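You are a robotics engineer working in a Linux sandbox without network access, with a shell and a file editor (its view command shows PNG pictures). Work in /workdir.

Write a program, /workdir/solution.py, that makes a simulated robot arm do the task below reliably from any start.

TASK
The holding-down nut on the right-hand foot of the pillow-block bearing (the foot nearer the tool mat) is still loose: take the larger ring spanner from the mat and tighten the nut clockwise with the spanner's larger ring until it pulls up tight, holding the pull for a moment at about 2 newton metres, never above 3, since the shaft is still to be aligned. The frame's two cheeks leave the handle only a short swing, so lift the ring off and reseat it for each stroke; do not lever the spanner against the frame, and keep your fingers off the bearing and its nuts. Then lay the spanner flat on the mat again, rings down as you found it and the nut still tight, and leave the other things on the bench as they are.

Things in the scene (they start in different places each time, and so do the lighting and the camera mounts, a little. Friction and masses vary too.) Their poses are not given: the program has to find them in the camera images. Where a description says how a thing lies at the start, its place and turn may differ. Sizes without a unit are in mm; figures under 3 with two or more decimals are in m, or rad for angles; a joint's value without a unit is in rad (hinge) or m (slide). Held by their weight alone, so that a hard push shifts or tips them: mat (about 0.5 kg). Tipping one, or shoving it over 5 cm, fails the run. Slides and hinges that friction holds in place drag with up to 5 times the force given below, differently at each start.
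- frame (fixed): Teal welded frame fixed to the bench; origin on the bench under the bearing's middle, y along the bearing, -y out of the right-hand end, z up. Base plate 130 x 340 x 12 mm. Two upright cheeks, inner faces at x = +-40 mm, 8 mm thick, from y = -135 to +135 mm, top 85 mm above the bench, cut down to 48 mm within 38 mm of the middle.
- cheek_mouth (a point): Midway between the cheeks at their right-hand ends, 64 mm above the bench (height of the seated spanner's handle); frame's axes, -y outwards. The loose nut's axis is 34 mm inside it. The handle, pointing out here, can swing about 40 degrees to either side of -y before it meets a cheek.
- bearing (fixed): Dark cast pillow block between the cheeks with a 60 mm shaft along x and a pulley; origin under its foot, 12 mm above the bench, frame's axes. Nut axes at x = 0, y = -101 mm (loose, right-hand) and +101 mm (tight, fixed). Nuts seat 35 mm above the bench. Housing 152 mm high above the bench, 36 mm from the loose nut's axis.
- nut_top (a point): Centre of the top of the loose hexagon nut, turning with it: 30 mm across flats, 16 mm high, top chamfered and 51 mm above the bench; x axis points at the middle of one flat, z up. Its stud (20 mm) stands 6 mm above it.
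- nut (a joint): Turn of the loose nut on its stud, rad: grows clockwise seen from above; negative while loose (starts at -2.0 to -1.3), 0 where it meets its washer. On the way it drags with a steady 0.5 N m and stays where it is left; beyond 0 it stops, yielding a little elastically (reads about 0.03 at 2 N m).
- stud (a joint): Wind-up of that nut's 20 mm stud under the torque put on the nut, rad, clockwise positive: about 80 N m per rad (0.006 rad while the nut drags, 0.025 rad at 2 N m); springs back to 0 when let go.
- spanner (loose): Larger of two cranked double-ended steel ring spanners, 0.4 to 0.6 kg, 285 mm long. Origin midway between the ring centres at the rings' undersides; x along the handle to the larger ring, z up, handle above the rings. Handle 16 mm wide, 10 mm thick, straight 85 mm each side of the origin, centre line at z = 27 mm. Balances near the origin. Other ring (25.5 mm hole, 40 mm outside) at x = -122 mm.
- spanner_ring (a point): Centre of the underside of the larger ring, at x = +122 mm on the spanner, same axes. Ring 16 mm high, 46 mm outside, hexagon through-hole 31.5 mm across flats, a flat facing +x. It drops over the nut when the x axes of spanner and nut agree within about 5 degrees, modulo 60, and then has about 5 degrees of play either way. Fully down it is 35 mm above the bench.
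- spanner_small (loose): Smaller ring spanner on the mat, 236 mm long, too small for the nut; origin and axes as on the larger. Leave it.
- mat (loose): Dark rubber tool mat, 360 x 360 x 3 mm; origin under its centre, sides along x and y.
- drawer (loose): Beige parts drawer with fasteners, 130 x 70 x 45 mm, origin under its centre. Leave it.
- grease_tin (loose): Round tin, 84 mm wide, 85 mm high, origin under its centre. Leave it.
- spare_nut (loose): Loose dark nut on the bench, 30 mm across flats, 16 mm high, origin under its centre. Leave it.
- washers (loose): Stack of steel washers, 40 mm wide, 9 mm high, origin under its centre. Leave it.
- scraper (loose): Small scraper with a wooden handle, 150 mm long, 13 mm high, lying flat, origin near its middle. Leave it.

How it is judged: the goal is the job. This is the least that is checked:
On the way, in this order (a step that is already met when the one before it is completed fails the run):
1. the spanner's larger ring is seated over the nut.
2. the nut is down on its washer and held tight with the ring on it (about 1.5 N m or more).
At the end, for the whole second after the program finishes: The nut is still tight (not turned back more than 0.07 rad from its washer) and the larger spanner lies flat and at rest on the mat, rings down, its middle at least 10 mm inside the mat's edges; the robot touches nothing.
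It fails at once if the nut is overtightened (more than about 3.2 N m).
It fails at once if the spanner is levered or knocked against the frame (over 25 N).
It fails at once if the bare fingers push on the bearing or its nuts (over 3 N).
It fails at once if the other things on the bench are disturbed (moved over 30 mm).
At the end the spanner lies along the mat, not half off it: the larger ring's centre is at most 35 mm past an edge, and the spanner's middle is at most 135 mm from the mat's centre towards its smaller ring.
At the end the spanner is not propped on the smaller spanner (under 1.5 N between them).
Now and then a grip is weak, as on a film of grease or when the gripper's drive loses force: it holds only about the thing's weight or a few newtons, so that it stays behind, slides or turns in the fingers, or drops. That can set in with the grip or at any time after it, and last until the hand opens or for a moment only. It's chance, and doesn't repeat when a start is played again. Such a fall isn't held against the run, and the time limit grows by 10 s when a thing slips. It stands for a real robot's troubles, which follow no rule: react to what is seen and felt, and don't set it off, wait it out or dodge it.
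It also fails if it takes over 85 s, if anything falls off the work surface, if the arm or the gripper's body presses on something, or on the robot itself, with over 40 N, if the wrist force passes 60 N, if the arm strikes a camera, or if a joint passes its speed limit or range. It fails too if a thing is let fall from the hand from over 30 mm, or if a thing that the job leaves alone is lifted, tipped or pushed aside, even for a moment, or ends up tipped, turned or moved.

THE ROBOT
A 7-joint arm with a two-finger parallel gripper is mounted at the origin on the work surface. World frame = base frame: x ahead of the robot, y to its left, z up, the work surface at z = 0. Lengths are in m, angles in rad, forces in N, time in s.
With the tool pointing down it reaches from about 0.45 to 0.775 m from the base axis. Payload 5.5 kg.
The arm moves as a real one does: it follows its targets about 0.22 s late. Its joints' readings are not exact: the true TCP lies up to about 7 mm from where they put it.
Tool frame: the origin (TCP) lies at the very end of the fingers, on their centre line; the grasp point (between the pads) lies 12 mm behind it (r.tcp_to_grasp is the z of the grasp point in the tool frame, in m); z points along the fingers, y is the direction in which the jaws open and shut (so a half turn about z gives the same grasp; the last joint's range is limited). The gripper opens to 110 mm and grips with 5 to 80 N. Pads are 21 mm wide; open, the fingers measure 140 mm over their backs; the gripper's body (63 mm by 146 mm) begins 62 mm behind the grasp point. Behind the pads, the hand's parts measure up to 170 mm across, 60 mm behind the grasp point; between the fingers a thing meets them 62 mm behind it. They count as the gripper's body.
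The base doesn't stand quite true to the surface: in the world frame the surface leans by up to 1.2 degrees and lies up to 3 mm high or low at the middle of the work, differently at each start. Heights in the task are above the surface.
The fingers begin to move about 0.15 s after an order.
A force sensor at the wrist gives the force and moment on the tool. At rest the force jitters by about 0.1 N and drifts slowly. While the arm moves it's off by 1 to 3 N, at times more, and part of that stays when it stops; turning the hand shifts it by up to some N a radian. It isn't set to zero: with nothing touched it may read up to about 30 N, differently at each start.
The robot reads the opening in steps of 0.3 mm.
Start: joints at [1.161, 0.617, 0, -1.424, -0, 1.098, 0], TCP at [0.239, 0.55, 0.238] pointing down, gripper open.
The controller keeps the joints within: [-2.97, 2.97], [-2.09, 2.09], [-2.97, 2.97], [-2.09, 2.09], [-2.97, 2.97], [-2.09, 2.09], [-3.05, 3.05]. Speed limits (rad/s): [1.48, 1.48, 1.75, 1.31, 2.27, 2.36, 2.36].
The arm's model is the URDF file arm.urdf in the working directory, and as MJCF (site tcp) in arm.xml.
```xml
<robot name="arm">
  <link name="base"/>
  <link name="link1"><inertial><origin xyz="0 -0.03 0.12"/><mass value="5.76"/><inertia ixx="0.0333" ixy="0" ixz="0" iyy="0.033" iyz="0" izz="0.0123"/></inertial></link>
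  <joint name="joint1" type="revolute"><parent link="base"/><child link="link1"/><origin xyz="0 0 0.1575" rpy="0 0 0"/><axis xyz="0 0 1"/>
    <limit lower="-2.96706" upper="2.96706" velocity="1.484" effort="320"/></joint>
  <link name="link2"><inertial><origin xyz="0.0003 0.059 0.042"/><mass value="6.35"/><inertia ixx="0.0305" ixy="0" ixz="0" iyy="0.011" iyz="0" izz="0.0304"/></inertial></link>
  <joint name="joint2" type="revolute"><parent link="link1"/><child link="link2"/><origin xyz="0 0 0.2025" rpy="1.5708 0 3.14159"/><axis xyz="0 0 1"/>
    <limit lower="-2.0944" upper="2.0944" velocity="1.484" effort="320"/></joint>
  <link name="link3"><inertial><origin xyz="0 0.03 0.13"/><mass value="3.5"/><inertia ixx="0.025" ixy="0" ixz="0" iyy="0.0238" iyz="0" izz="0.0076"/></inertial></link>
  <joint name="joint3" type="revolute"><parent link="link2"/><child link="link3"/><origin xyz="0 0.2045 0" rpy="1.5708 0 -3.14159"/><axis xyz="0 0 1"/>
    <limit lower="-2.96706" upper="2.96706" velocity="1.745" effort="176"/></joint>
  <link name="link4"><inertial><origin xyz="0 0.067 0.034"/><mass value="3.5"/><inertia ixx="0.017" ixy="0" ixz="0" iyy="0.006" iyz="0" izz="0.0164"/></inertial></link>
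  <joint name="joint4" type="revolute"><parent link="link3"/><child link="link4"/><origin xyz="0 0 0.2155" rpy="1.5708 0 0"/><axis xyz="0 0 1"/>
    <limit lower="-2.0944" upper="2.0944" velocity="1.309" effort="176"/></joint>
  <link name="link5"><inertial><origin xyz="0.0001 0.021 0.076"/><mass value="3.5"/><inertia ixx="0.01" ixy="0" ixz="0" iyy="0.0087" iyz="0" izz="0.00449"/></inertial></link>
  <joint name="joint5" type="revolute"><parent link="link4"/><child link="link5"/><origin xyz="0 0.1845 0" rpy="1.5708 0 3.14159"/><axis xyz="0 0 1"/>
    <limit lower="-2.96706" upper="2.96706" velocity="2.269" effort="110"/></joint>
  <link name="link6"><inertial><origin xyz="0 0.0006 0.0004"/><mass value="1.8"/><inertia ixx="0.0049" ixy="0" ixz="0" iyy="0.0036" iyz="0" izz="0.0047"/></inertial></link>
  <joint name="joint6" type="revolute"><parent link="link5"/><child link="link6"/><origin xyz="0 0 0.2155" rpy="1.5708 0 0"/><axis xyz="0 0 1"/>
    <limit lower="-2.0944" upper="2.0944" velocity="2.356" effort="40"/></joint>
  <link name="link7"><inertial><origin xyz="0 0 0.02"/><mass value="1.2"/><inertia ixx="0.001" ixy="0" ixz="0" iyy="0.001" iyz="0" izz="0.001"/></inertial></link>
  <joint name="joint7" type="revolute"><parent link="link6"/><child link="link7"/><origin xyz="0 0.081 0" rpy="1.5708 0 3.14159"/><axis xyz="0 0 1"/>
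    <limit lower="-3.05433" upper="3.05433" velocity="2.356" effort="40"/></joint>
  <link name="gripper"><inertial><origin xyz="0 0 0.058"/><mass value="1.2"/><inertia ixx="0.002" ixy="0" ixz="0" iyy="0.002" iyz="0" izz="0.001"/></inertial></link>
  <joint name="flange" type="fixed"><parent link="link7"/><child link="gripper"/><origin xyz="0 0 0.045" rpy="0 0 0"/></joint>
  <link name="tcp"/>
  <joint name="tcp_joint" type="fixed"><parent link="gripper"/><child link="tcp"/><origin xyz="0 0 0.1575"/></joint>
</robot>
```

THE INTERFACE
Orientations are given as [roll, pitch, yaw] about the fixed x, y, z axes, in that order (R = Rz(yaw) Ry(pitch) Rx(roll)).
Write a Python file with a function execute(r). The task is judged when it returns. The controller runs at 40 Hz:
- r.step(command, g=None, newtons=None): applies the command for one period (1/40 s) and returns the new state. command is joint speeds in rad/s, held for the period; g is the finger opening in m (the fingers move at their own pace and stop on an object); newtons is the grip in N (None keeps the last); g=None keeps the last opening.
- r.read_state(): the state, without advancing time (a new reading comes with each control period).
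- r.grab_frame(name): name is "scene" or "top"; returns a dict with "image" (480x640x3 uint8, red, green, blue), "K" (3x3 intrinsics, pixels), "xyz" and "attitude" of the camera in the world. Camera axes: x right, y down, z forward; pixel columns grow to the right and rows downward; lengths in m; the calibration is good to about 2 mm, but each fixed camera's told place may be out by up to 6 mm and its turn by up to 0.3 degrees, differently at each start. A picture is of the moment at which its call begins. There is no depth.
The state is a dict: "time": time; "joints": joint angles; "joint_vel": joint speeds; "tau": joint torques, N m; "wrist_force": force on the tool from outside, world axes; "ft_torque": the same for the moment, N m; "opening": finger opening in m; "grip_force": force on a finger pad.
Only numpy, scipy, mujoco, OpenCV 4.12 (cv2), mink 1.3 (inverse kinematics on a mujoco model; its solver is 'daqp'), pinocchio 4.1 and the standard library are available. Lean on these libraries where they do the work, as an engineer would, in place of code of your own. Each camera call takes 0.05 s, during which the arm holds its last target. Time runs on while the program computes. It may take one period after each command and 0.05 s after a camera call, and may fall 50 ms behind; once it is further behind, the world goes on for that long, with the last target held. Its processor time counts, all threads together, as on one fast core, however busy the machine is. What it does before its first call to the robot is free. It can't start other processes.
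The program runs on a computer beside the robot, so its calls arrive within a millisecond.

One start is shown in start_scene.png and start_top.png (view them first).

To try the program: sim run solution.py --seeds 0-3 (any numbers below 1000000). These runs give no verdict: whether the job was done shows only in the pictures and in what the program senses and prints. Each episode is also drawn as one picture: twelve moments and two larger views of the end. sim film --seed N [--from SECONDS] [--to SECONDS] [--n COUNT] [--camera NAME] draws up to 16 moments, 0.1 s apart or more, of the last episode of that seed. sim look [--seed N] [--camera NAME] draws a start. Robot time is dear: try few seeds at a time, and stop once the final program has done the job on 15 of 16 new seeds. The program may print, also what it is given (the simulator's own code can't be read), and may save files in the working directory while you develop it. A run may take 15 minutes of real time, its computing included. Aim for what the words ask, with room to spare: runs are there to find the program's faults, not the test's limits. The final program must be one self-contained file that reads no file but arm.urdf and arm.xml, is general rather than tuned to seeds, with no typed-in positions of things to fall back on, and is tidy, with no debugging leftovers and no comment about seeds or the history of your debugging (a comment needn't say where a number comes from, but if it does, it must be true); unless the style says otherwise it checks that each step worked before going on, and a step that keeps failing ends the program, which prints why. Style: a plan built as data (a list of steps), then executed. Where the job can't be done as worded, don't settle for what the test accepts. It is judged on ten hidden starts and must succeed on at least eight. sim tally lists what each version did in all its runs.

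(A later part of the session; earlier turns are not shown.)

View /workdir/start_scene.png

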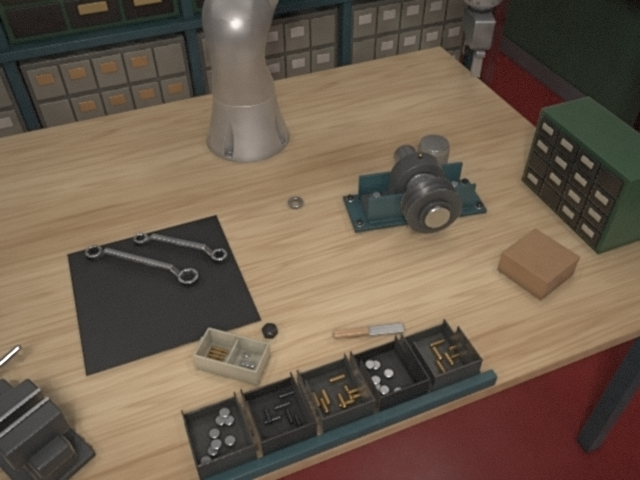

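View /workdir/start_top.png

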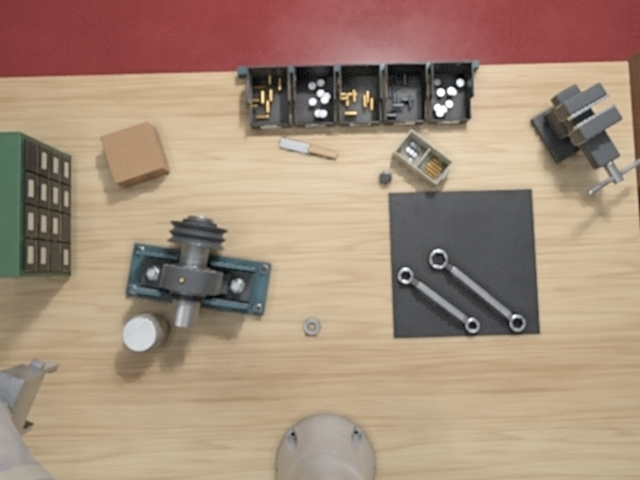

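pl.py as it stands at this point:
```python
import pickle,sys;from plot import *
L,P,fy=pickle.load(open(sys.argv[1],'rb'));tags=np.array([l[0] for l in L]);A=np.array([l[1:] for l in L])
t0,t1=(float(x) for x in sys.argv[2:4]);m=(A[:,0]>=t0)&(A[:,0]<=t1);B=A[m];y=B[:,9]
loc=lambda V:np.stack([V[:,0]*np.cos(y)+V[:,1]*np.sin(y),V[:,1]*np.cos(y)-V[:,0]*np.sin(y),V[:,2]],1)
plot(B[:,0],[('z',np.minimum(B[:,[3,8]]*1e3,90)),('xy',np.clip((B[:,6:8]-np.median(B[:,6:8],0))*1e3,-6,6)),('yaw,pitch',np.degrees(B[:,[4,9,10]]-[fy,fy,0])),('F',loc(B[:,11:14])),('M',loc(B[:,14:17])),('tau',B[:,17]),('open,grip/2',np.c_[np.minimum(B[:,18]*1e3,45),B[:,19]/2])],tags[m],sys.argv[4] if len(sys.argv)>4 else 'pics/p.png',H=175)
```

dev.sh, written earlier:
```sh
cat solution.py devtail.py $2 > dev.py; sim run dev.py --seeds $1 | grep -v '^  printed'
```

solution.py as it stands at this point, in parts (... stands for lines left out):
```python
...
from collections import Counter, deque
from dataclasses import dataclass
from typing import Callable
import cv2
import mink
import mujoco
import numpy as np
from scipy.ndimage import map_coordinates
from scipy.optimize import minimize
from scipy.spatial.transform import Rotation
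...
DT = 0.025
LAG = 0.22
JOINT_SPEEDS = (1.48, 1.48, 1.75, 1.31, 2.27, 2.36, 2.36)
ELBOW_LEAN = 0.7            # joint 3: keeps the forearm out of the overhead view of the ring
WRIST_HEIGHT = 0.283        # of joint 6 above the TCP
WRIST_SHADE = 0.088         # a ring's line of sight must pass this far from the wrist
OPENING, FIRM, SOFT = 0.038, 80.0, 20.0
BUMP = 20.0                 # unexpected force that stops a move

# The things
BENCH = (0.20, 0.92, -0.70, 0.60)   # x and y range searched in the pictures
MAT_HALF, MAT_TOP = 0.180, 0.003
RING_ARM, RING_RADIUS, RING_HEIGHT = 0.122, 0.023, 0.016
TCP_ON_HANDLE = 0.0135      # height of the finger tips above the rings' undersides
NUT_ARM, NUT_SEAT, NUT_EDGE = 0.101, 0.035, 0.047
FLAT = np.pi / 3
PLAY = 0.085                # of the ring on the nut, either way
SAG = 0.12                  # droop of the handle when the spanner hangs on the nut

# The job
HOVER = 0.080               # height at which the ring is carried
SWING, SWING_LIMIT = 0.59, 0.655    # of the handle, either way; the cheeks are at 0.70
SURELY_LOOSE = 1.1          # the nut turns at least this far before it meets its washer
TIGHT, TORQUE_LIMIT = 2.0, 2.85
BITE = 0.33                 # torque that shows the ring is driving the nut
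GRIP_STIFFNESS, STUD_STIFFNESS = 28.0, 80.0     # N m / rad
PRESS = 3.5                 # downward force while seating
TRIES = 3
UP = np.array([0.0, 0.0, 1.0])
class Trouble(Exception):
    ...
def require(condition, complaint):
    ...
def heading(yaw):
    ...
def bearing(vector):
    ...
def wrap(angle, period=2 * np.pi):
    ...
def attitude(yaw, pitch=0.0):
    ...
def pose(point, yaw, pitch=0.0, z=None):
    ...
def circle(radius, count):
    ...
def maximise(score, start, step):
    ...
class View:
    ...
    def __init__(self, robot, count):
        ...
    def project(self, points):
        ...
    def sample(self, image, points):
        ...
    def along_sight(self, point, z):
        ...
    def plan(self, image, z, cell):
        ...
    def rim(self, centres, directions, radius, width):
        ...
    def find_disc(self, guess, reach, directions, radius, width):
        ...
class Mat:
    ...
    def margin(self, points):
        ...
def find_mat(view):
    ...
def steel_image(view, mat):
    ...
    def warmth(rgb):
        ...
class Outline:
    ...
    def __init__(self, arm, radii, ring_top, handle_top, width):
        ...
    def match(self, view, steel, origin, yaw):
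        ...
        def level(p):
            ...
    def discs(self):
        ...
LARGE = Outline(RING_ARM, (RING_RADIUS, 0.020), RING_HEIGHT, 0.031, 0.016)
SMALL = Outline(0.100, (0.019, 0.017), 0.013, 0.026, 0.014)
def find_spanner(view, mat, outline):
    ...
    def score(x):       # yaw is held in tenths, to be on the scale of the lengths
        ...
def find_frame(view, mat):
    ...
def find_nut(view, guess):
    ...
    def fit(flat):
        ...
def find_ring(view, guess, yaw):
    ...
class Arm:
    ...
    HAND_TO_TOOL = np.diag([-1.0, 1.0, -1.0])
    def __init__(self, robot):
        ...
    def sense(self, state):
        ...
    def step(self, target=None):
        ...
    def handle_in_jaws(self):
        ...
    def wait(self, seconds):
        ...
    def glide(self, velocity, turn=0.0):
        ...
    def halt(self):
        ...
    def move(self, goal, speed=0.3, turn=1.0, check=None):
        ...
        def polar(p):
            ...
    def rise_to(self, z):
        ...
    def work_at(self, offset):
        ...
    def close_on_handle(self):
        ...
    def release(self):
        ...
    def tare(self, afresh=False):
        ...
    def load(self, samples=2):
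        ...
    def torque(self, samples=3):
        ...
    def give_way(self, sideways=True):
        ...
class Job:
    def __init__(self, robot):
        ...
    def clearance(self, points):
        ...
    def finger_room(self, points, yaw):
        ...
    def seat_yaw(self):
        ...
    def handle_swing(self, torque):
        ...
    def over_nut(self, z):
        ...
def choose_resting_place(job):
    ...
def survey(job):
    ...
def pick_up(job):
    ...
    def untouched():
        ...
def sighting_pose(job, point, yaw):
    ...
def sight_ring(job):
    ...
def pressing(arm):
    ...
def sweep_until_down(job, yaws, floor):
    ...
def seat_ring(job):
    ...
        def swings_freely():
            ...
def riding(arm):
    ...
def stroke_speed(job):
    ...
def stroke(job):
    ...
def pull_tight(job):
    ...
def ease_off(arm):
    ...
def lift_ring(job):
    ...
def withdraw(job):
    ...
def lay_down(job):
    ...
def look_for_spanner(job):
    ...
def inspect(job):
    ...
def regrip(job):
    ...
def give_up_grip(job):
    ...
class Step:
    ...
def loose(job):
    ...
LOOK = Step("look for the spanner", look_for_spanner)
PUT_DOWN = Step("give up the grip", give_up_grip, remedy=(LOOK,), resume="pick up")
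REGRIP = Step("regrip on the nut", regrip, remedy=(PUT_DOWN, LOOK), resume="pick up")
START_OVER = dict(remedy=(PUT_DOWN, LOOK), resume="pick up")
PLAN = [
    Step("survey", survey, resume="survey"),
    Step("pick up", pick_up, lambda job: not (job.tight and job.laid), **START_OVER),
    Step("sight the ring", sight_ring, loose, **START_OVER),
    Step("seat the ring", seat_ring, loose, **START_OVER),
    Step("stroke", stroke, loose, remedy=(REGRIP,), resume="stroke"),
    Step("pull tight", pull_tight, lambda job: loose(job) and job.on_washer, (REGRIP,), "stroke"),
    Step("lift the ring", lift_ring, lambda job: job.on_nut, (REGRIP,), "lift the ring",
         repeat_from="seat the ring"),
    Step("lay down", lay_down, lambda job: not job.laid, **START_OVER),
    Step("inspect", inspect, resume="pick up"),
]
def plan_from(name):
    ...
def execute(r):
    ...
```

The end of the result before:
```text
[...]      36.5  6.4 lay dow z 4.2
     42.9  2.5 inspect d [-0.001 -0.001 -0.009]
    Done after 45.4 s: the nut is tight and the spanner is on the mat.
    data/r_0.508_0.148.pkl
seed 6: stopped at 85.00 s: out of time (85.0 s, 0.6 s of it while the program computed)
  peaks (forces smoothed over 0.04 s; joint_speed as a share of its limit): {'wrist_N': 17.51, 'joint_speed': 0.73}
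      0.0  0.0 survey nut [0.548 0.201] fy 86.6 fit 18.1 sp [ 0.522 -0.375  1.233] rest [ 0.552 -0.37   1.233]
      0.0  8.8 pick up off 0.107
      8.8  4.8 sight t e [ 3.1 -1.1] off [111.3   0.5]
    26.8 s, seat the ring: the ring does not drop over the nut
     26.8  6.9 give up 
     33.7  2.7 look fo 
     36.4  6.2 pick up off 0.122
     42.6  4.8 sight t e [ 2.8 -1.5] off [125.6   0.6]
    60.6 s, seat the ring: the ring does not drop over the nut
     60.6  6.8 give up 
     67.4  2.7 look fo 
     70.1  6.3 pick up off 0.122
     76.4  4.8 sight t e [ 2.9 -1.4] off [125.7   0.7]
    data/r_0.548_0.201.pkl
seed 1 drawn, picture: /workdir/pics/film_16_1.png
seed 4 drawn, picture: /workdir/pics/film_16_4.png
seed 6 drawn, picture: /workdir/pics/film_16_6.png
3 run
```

```bash
cd /workdir; python3 pl.py data/r_0.602_0.152.pkl 13.5 27 pics/p0.png;python3 pl.py data/r_0.508_0.148.pkl 13 37 pics/p1.png;python3 pl.py data/r_0.548_0.201.pkl 13.5 27 pics/p2.png
```

View /workdir/pics/p0.png

View /workdir/pics/p1.png

View /workdir/pics/p2.png

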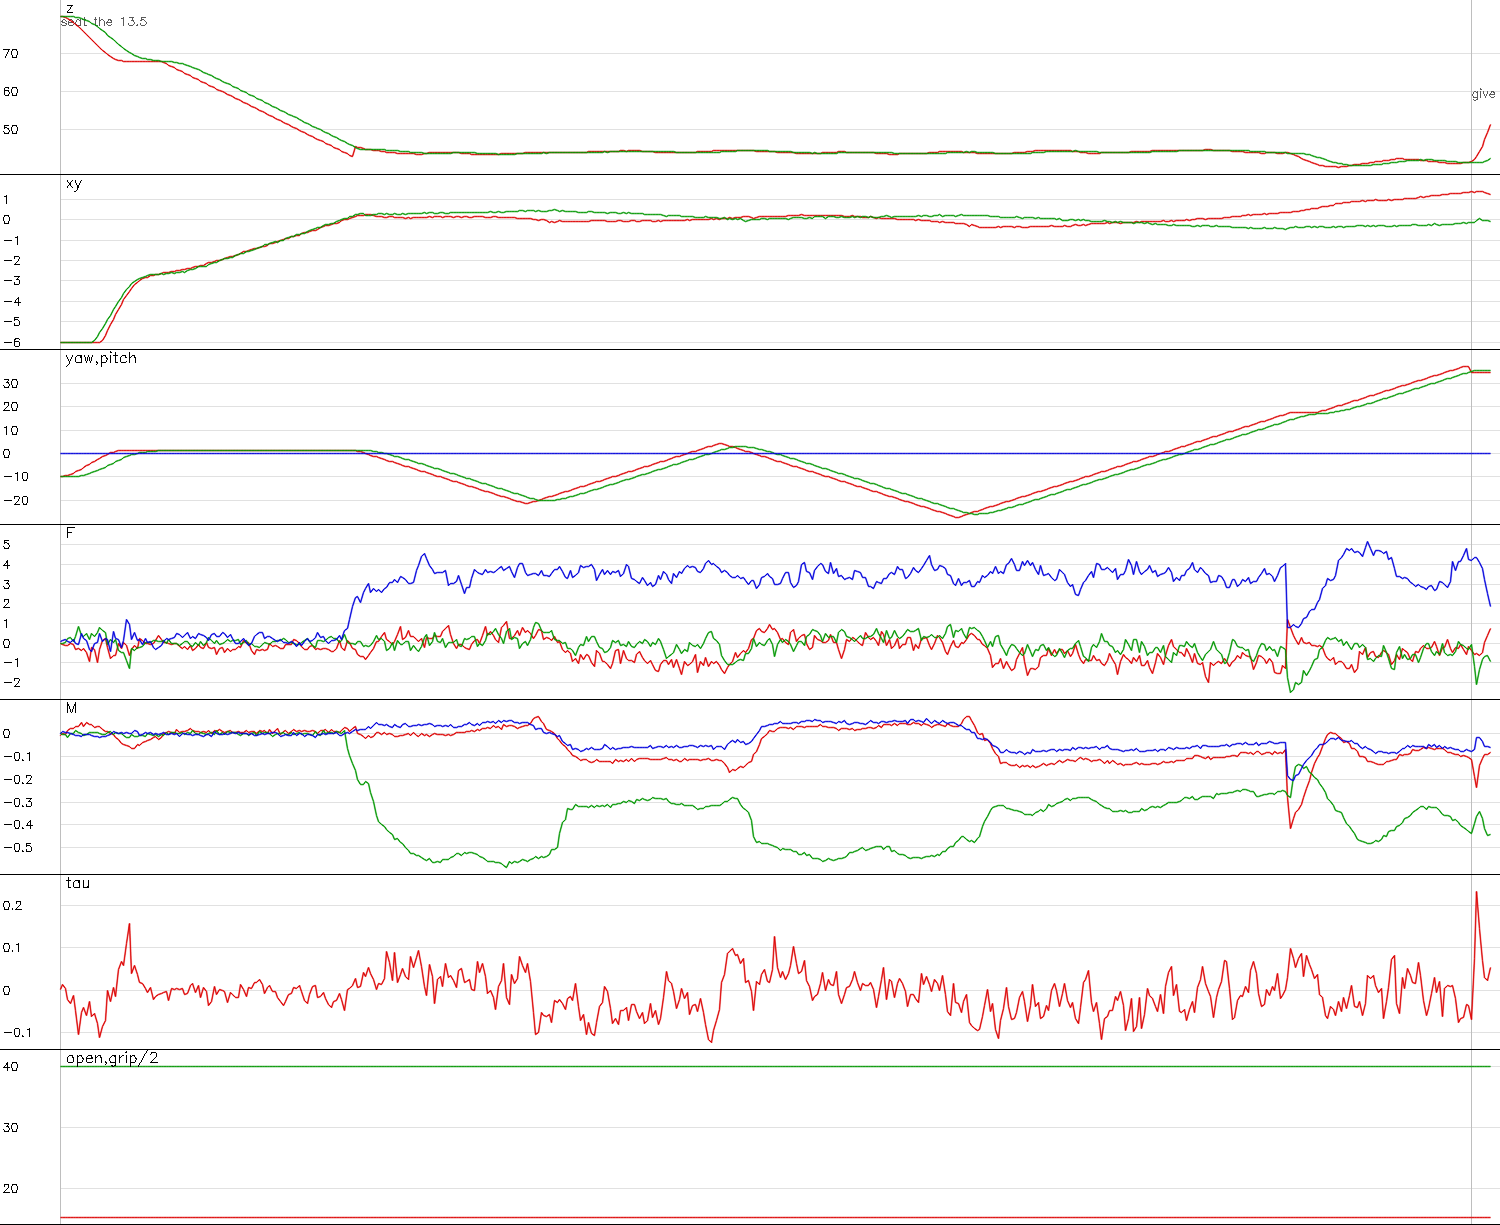

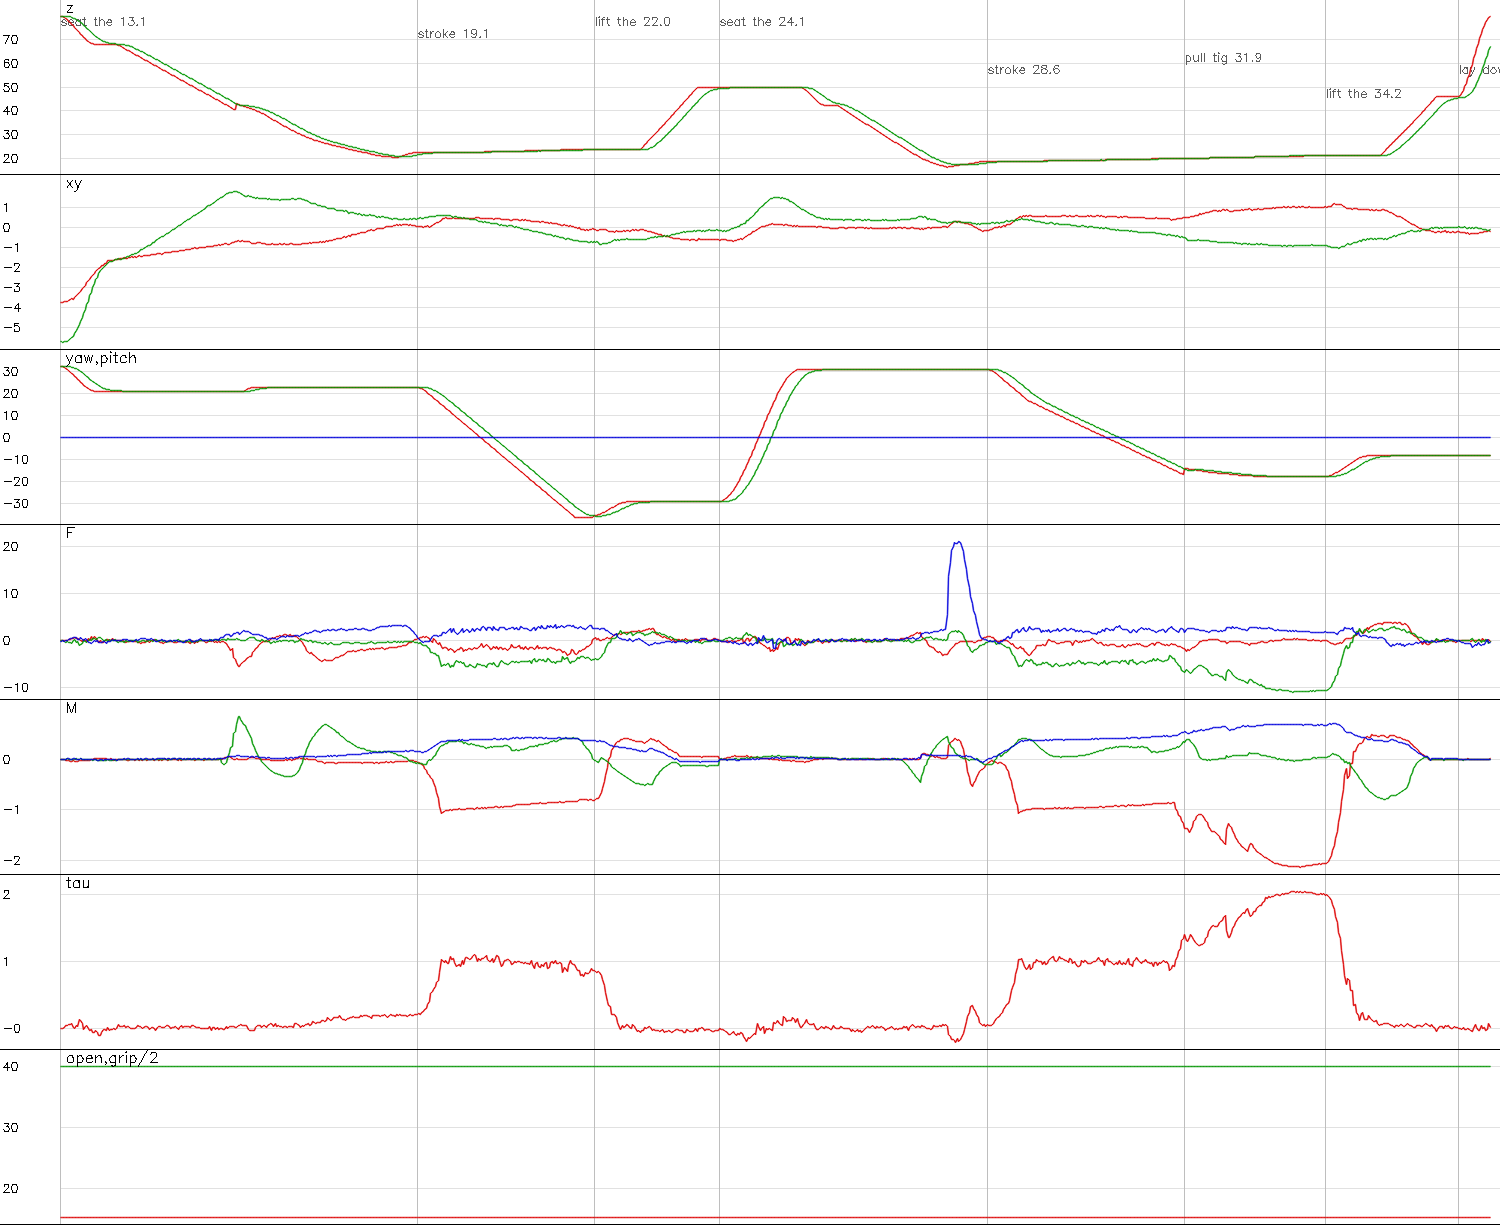

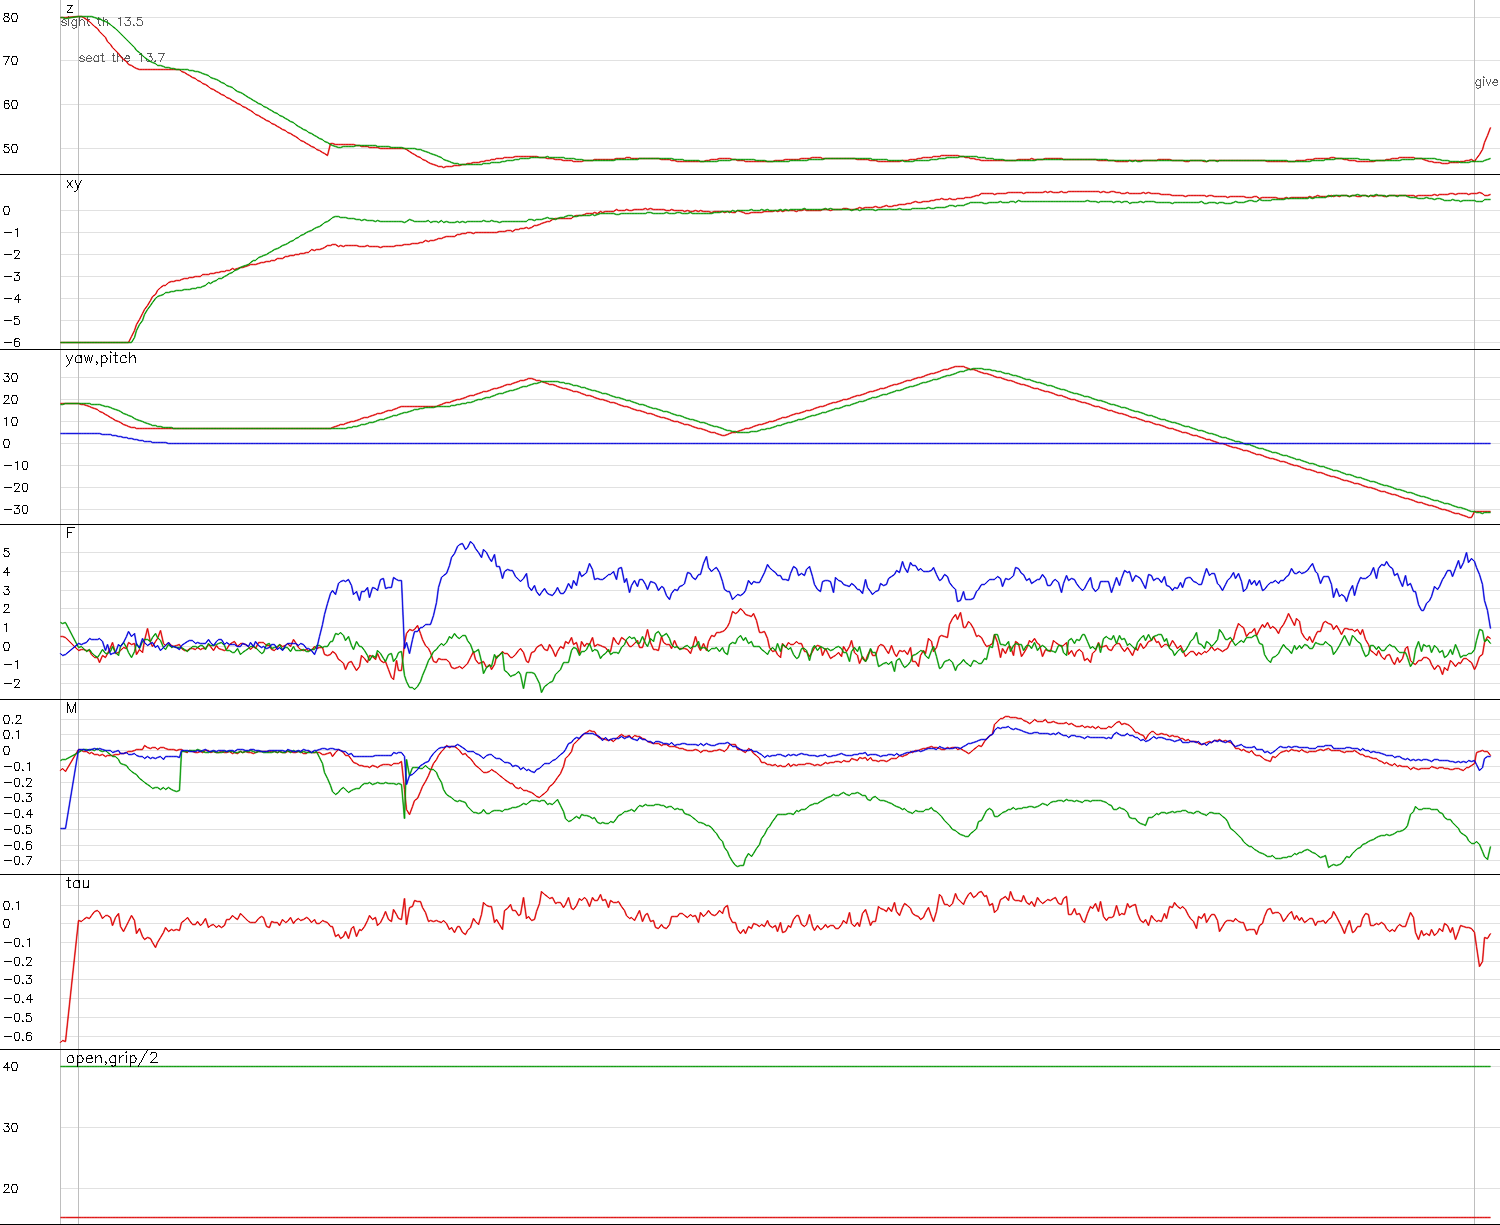

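```bash
cd /workdir; cat > t_map.py <<'E'
def probe(job):
    arm=job.arm;c=job.seated.copy();y0=arm.target[3];View(job.robot,2)
    # centre in play
    def feel(d,th,v):
        p=arm.target.copy();f0=arm.load(5)
        while (abs(arm.torque())<.3 if d[3] else np.linalg.norm((arm.load()-f0)[:2])<th) and np.abs(arm.target-p)[:3].max()<.012: arm.step(arm.target+DT*v*np.array(d))
        a=arm.at.copy();arm.move(p);arm.wait(.2);return a
    a,b=feel([0,0,0,1,0],0,.1),feel([0,0,0,-1,0],0,.1);y0=(a[3]+b[3])/2;print('play',np.degrees([a[3]-b[3],y0-job.frame_yaw]))
    arm.move(pose(c,y0));arm.wait(.2)
    for h in (heading(y0),heading(y0+np.pi/2)):
        a,b=feel([*h,0,0],1.5,.0015),feel([*-h,0,0],1.5,.0015);c+=h*((a+b)[:3]/2-c)@h*h if 0 else h*(((a+b)[:3]/2-c)@h);print('gap',(a-b)[:3]@h*1e3);arm.move(pose(c,y0))
    print('centre err',(c-job.over_nut(c[2]+.013))*1e3)
    arm.move(pose(c+.02*UP,y0),speed=.03)
    for mis,ang,offs in ((0,0,(1.2,2,3,4.5)),(0,np.pi/2,(1.5,2.5,4)),(.45,0,(0,1.2,2,3))):
        for o in offs:
            p=c+o*1e-3*heading(y0+ang);y=y0-mis
            arm.move(pose(p+.018*UP,y),speed=.03);arm.wait(.25);arm.tare();z1=None
            while arm.load()[2]<3.5 and arm.at[2]>c[2]+.006:
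                arm.glide(-.009*UP)
                if z1 is None and np.linalg.norm(arm.load()[:3])>.9: z1=arm.at[2]
            print('mis',mis,'ang %.1f'%ang,'off',o,'first %.1f'%(((z1 or 0)-c[2])*1e3),'end %.1f'%((arm.at[2]-c[2])*1e3),(arm.load()[:3]@attitude(y)).round(1))
            arm.halt();arm.move(pose(p+.018*UP,y),speed=.05)
PLAN[4:]=[Step('probe',probe)];_wrapstep(PLAN[4])
E
sed -i 's/^NUT_ARM, NUT_SEAT, NUT_EDGE = 0.101, 0.035, 0.047/NUT_ARM, NUT_SEAT, NUT_EDGE = 0.101, 0.035, 0.047/' solution.py; sh dev.sh 4 t_map.py;  python3 pl.py data/r_0.508_0.148.pkl 13 90
```

View /workdir/pics/p.png

```text
seed 4: ran (78.46 s, 0.43 s of it while the program computed)
  peaks (forces smoothed over 0.04 s; joint_speed as a share of its limit): {'wrist_N': 8.46, 'joint_speed': 0.76}
      0.0  0.0 survey nut [0.508 0.148] fy 80.2 fit 32.5 sp [ 0.455 -0.297  1.187] rest [ 0.445 -0.328  1.187]
      0.0  8.6 pick up off 0.122
      8.6  4.3 sight t e [1.7 0.8] off [ 1.234e+02 -1.000e-01]
     12.9  5.6 seat th psi 18.6 dyaw -13.9 z 28.5 dxy [0.5 1.3]
    play [53.27123068 16.27458666]
    gap 6.891744802075717
    gap 8.3156225092778
    centre err [  0.65728999  -1.47619472 -13.        ]
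    mis 0 ang 0.0 off 1.2 first -28.5 end 5.9 [-0.1 -0.2  0.2]
    mis 0 ang 0.0 off 2 first -28.5 end 5.9 [ 0.1 -0.1  0. ]
    mis 0 ang 0.0 off 3 first -28.5 end 5.9 [ 0.  -0.1  0.2]
    mis 0 ang 0.0 off 4.5 first -28.5 end 5.9 [-0.3  0.  -0. ]
    mis 0 ang 1.6 off 1.5 first -28.5 end 5.9 [0.2 0.1 0.1]
    mis 0 ang 1.6 off 2.5 first -28.5 end 5.9 [-0.2 -0.1 -0. ]
    mis 0 ang 1.6 off 4 first -28.5 end 5.9 [-0.   0.2 -0.1]
    mis 0.45 ang 0.0 off 0 first -28.5 end 5.9 [-0.2 -0.4  0.1]
    mis 0.45 ang 0.0 off 1.2 first -28.5 end 5.9 [0.1 0.  0.1]
    mis 0.45 ang 0.0 off 2 first -28.5 end 5.9 [ 0.3 -0.   0.2]
    mis 0.45 ang 0.0 off 3 first -28.5 end 5.9 [-0.1  0.4  0.2]
     18.5 58.6 probe 
    Done after 77.1 s: the nut is tight and the spanner is on the mat.
    data/r_0.508_0.148.pkl
seed 4 drawn, picture: /workdir/pics/film_17_4.png
1 run
```

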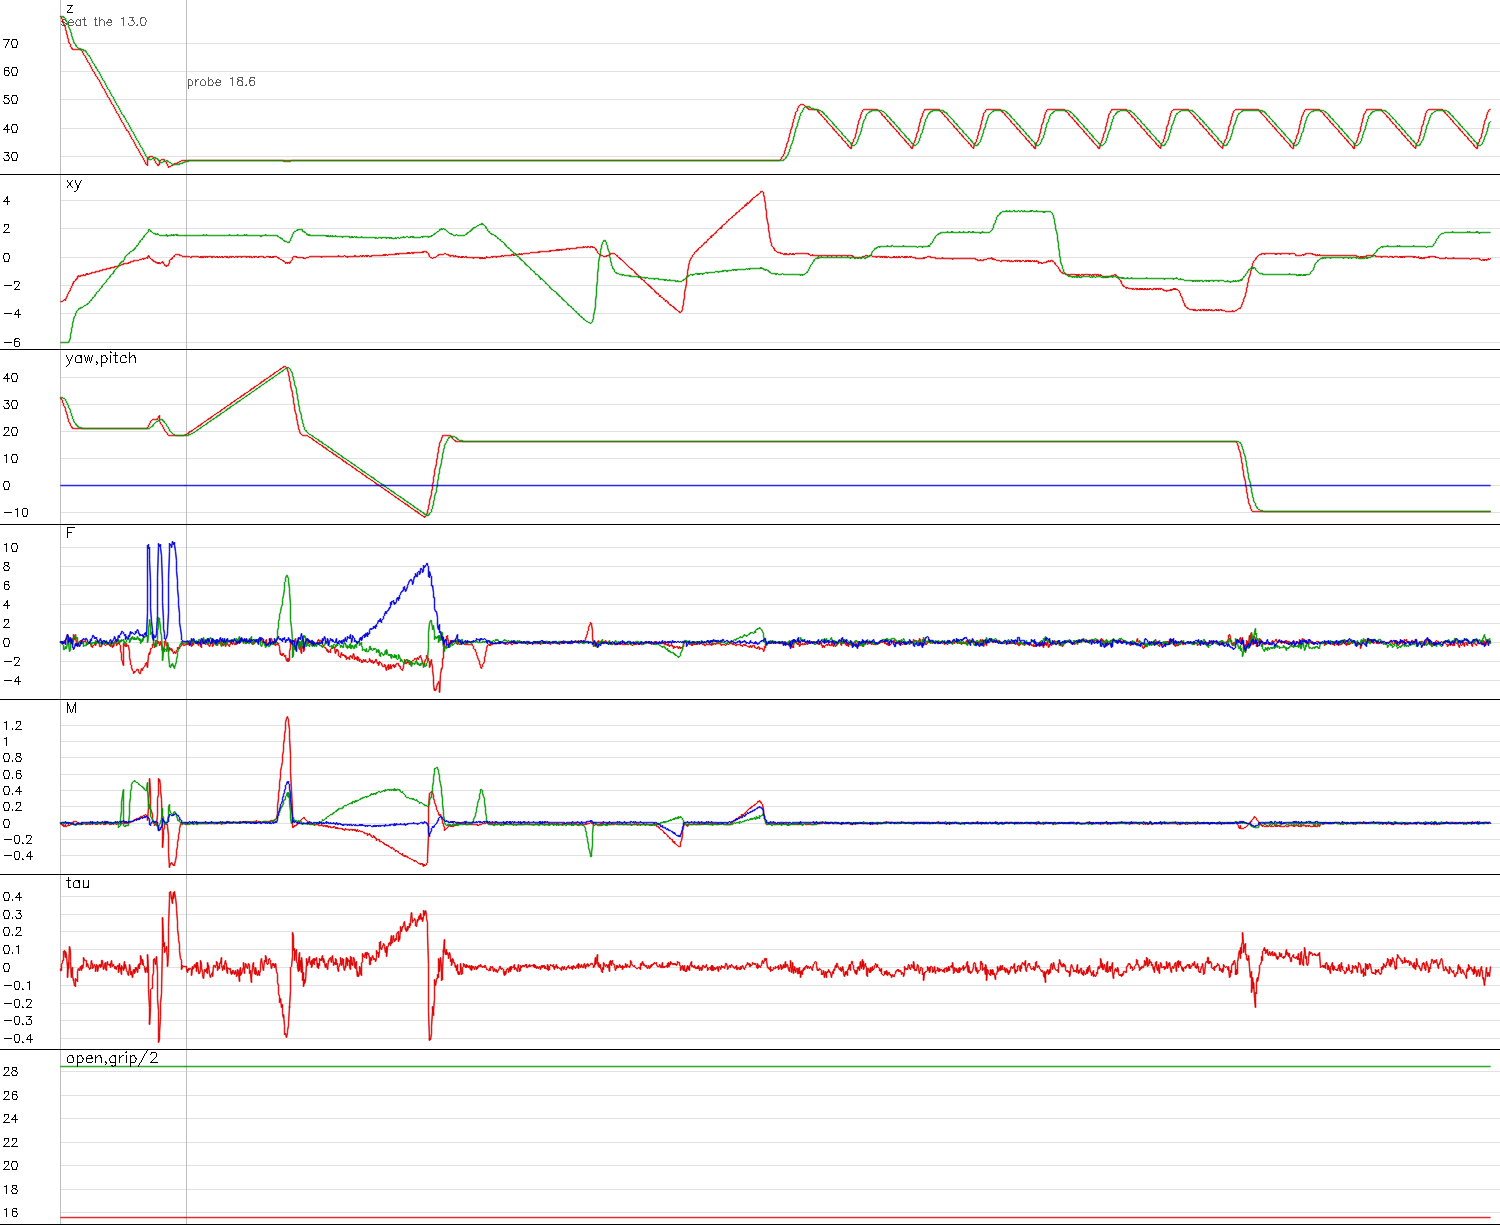

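```bash
cd /workdir; python3 - <<'E'
import pickle,numpy as np
for f in ('r_0.508_0.148','r_0.602_0.152','r_0.548_0.201'):
    L,P,fy=pickle.load(open('data/%s.pkl'%f,'rb'));A=np.array([l[1:] for l in L]);print(f)
    last=None
    for l,a in zip(L,A):
        k=(round(a[19]/2)*2,)
        if k!=last: print('  %s %.2f z %.1f op %.1f g %.1f'%(l[0][:6],a[0],a[8]*1e3,a[18]*1e3,a[19]),a[11:17].round(2))
        last=k
E
python3 pl.py data/r_0.508_0.148.pkl 5 19; sim film --seed 4 --from 13 --to 17 --n 4
```

View /workdir/pics/p.png

```text
r_0.508_0.148
  pick u 0.57 z 237.5 op 110.5 g 0.0 [-0.05 -0.04 -0.03 -0.01 -0.01 -0.02]
  pick u 6.97 z 16.5 op 15.6 g 46.4 [-0.07 -0.29  1.33  0.02  0.08  0.14]
  pick u 7.00 z 16.5 op 15.3 g 80.0 [ 0.22 -0.41  0.64 -0.01 -0.01  0.09]
  pick u 7.17 z 16.5 op 15.3 g 67.3 [-0.01 -0.22  0.81  0.    0.03  0.11]
  pick u 7.20 z 16.5 op 15.6 g 60.3 [ 0.1  -0.34  0.84 -0.    0.01  0.12]
  pick u 7.22 z 16.5 op 15.6 g 58.1 [ 0.06 -0.34  0.8  -0.    0.01  0.11]
  pick u 7.33 z 3.0 op 15.6 g 57.0 [ 0.21 -0.3   0.43 -0.01 -0.01  0.12]
r_0.602_0.152
  pick u 0.64 z 237.5 op 110.5 g 0.0 [ 0.01  0.03  0.07 -0.01  0.    0.01]
  pick u 7.29 z 16.5 op 15.6 g 45.4 [0.34 0.22 1.94 0.16 0.09 0.05]
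  pick u 7.32 z 16.5 op 15.3 g 80.0 [ 0.66 -0.18  1.64  0.01 -0.03  0.05]
  give u 31.62 z 27.5 op 15.9 g 20.0 [ 0.87 -0.24 -0.42 -0.04 -0.06 -0.03]
  give u 33.64 z 2.9 op 19.0 g 0.0 [ 0.29  0.12  5.39  0.02 -0.05  0.  ]
  pick u 40.82 z 16.6 op 15.6 g 45.2 [0.03 0.18 2.29 0.15 0.09 0.01]
  pick u 40.84 z 16.5 op 15.3 g 80.0 [ 0.39 -0.19  1.75  0.   -0.04  0.02]
  pick u 42.32 z 76.1 op 15.3 g 65.2 [ 0.29 -0.18 -3.83  0.01  0.02  0.  ]
  pick u 42.34 z 76.8 op 15.6 g 47.7 [ 0.22 -0.16 -4.1   0.    0.01 -0.01]
  pick u 42.37 z 77.4 op 15.6 g 42.8 [-0.15 -0.19 -3.69  0.01  0.03 -0.01]
  sight  42.42 z 78.2 op 15.6 g 40.8 [-0.39  0.21  0.04  0.    0.01 -0.01]
  sight  42.44 z 78.5 op 15.3 g 80.1 [ 0.4   0.02 -3.76  0.02 -0.08  0.01]
  give u 60.84 z 79.7 op 15.3 g 81.4 [-15.8   -1.5    0.48  -0.27   3.49   1.58]
  give u 60.94 z 79.5 op 15.3 g 80.3 [ 0.53 -6.46 -0.32 -1.29  0.18  0.49]
  give u 64.42 z 27.5 op 15.9 g 20.0 [ 0.04  0.23  0.29 -0.02 -0.07  0.01]
  give u 65.82 z 9.1 op 19.0 g 0.0 [ 0.3   0.3   5.09  0.01 -0.06  0.01]
  pick u 73.03 z 16.5 op 15.6 g 45.8 [0.21 0.43 2.54 0.14 0.09 0.  ]
  pick u 73.05 z 16.5 op 15.3 g 80.0 [ 0.55 -0.17  2.2   0.   -0.04  0.01]
  seat t 84.25 z 44.2 op 15.6 g 53.5 [-0.77  0.23  0.07 -0.01 -0.01 -0.  ]
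  seat t 84.28 z 44.2 op 15.6 g 41.6 [-0.97  0.22  0.64 -0.03  0.03  0.01]
  seat t 84.30 z 44.2 op 15.6 g 38.1 [-0.79 -0.12  0.93 -0.04  0.03 -0.03]
  seat t 84.33 z 44.2 op 15.3 g 80.1 [-0.01 -0.54 -1.87  0.1  -0.11 -0.05]
r_0.548_0.201
  pick u 0.72 z 237.5 op 110.5 g 0.0 [-0.01  0.08  0.06 -0.01 -0.   -0.  ]
  pick u 7.17 z 16.4 op 15.6 g 46.3 [-1.17  0.28 -0.63  0.04  0.2  -0.02]
  pick u 7.20 z 16.4 op 15.3 g 80.0 [-0.4   0.   -0.93  0.04  0.12 -0.02]
  give u 27.98 z 80.2 op 15.3 g 81.3 [16.02 -0.12 -0.51  0.42 -3.64 -1.59]
  give u 28.07 z 80.3 op 15.3 g 79.9 [ 3.68 -4.94  0.3  -0.75 -0.74 -0.3 ]
  give u 31.38 z 27.4 op 15.9 g 20.0 [-0.18  0.04 -0.06  0.01 -0.07  0.18]
  give u 33.42 z 2.6 op 19.0 g 0.0 [-0.21  0.58  4.71  0.03  0.   -0.01]
  pick u 41.02 z 16.4 op 15.6 g 46.3 [-1.43  0.48 -0.79  0.04  0.21  0.03]
  pick u 41.05 z 16.4 op 15.3 g 80.0 [-0.53  0.07 -0.79  0.03  0.12  0.03]
  give u 61.75 z 80.2 op 15.3 g 81.5 [15.52  0.95  0.4   0.39 -3.34 -1.61]
  give u 61.83 z 80.6 op 15.3 g 80.9 [ 4.2  -3.42  3.94 -0.65 -0.92 -1.24]
  give u 65.15 z 27.4 op 15.9 g 20.0 [-0.28 -0.06  0.55  0.03  0.    0.19]
  give u 67.12 z 3.3 op 19.0 g 0.0 [-0.04  0.95  4.8   0.11 -0.03  0.  ]
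  pick u 74.80 z 16.4 op 15.6 g 46.3 [-1.01  0.19 -0.82  0.03  0.21  0.05]
  pick u 74.83 z 16.4 op 15.3 g 80.0 [-0.33 -0.22 -0.93  0.01  0.12  0.03]
picture: /workdir/pics/part_0_4.png
```

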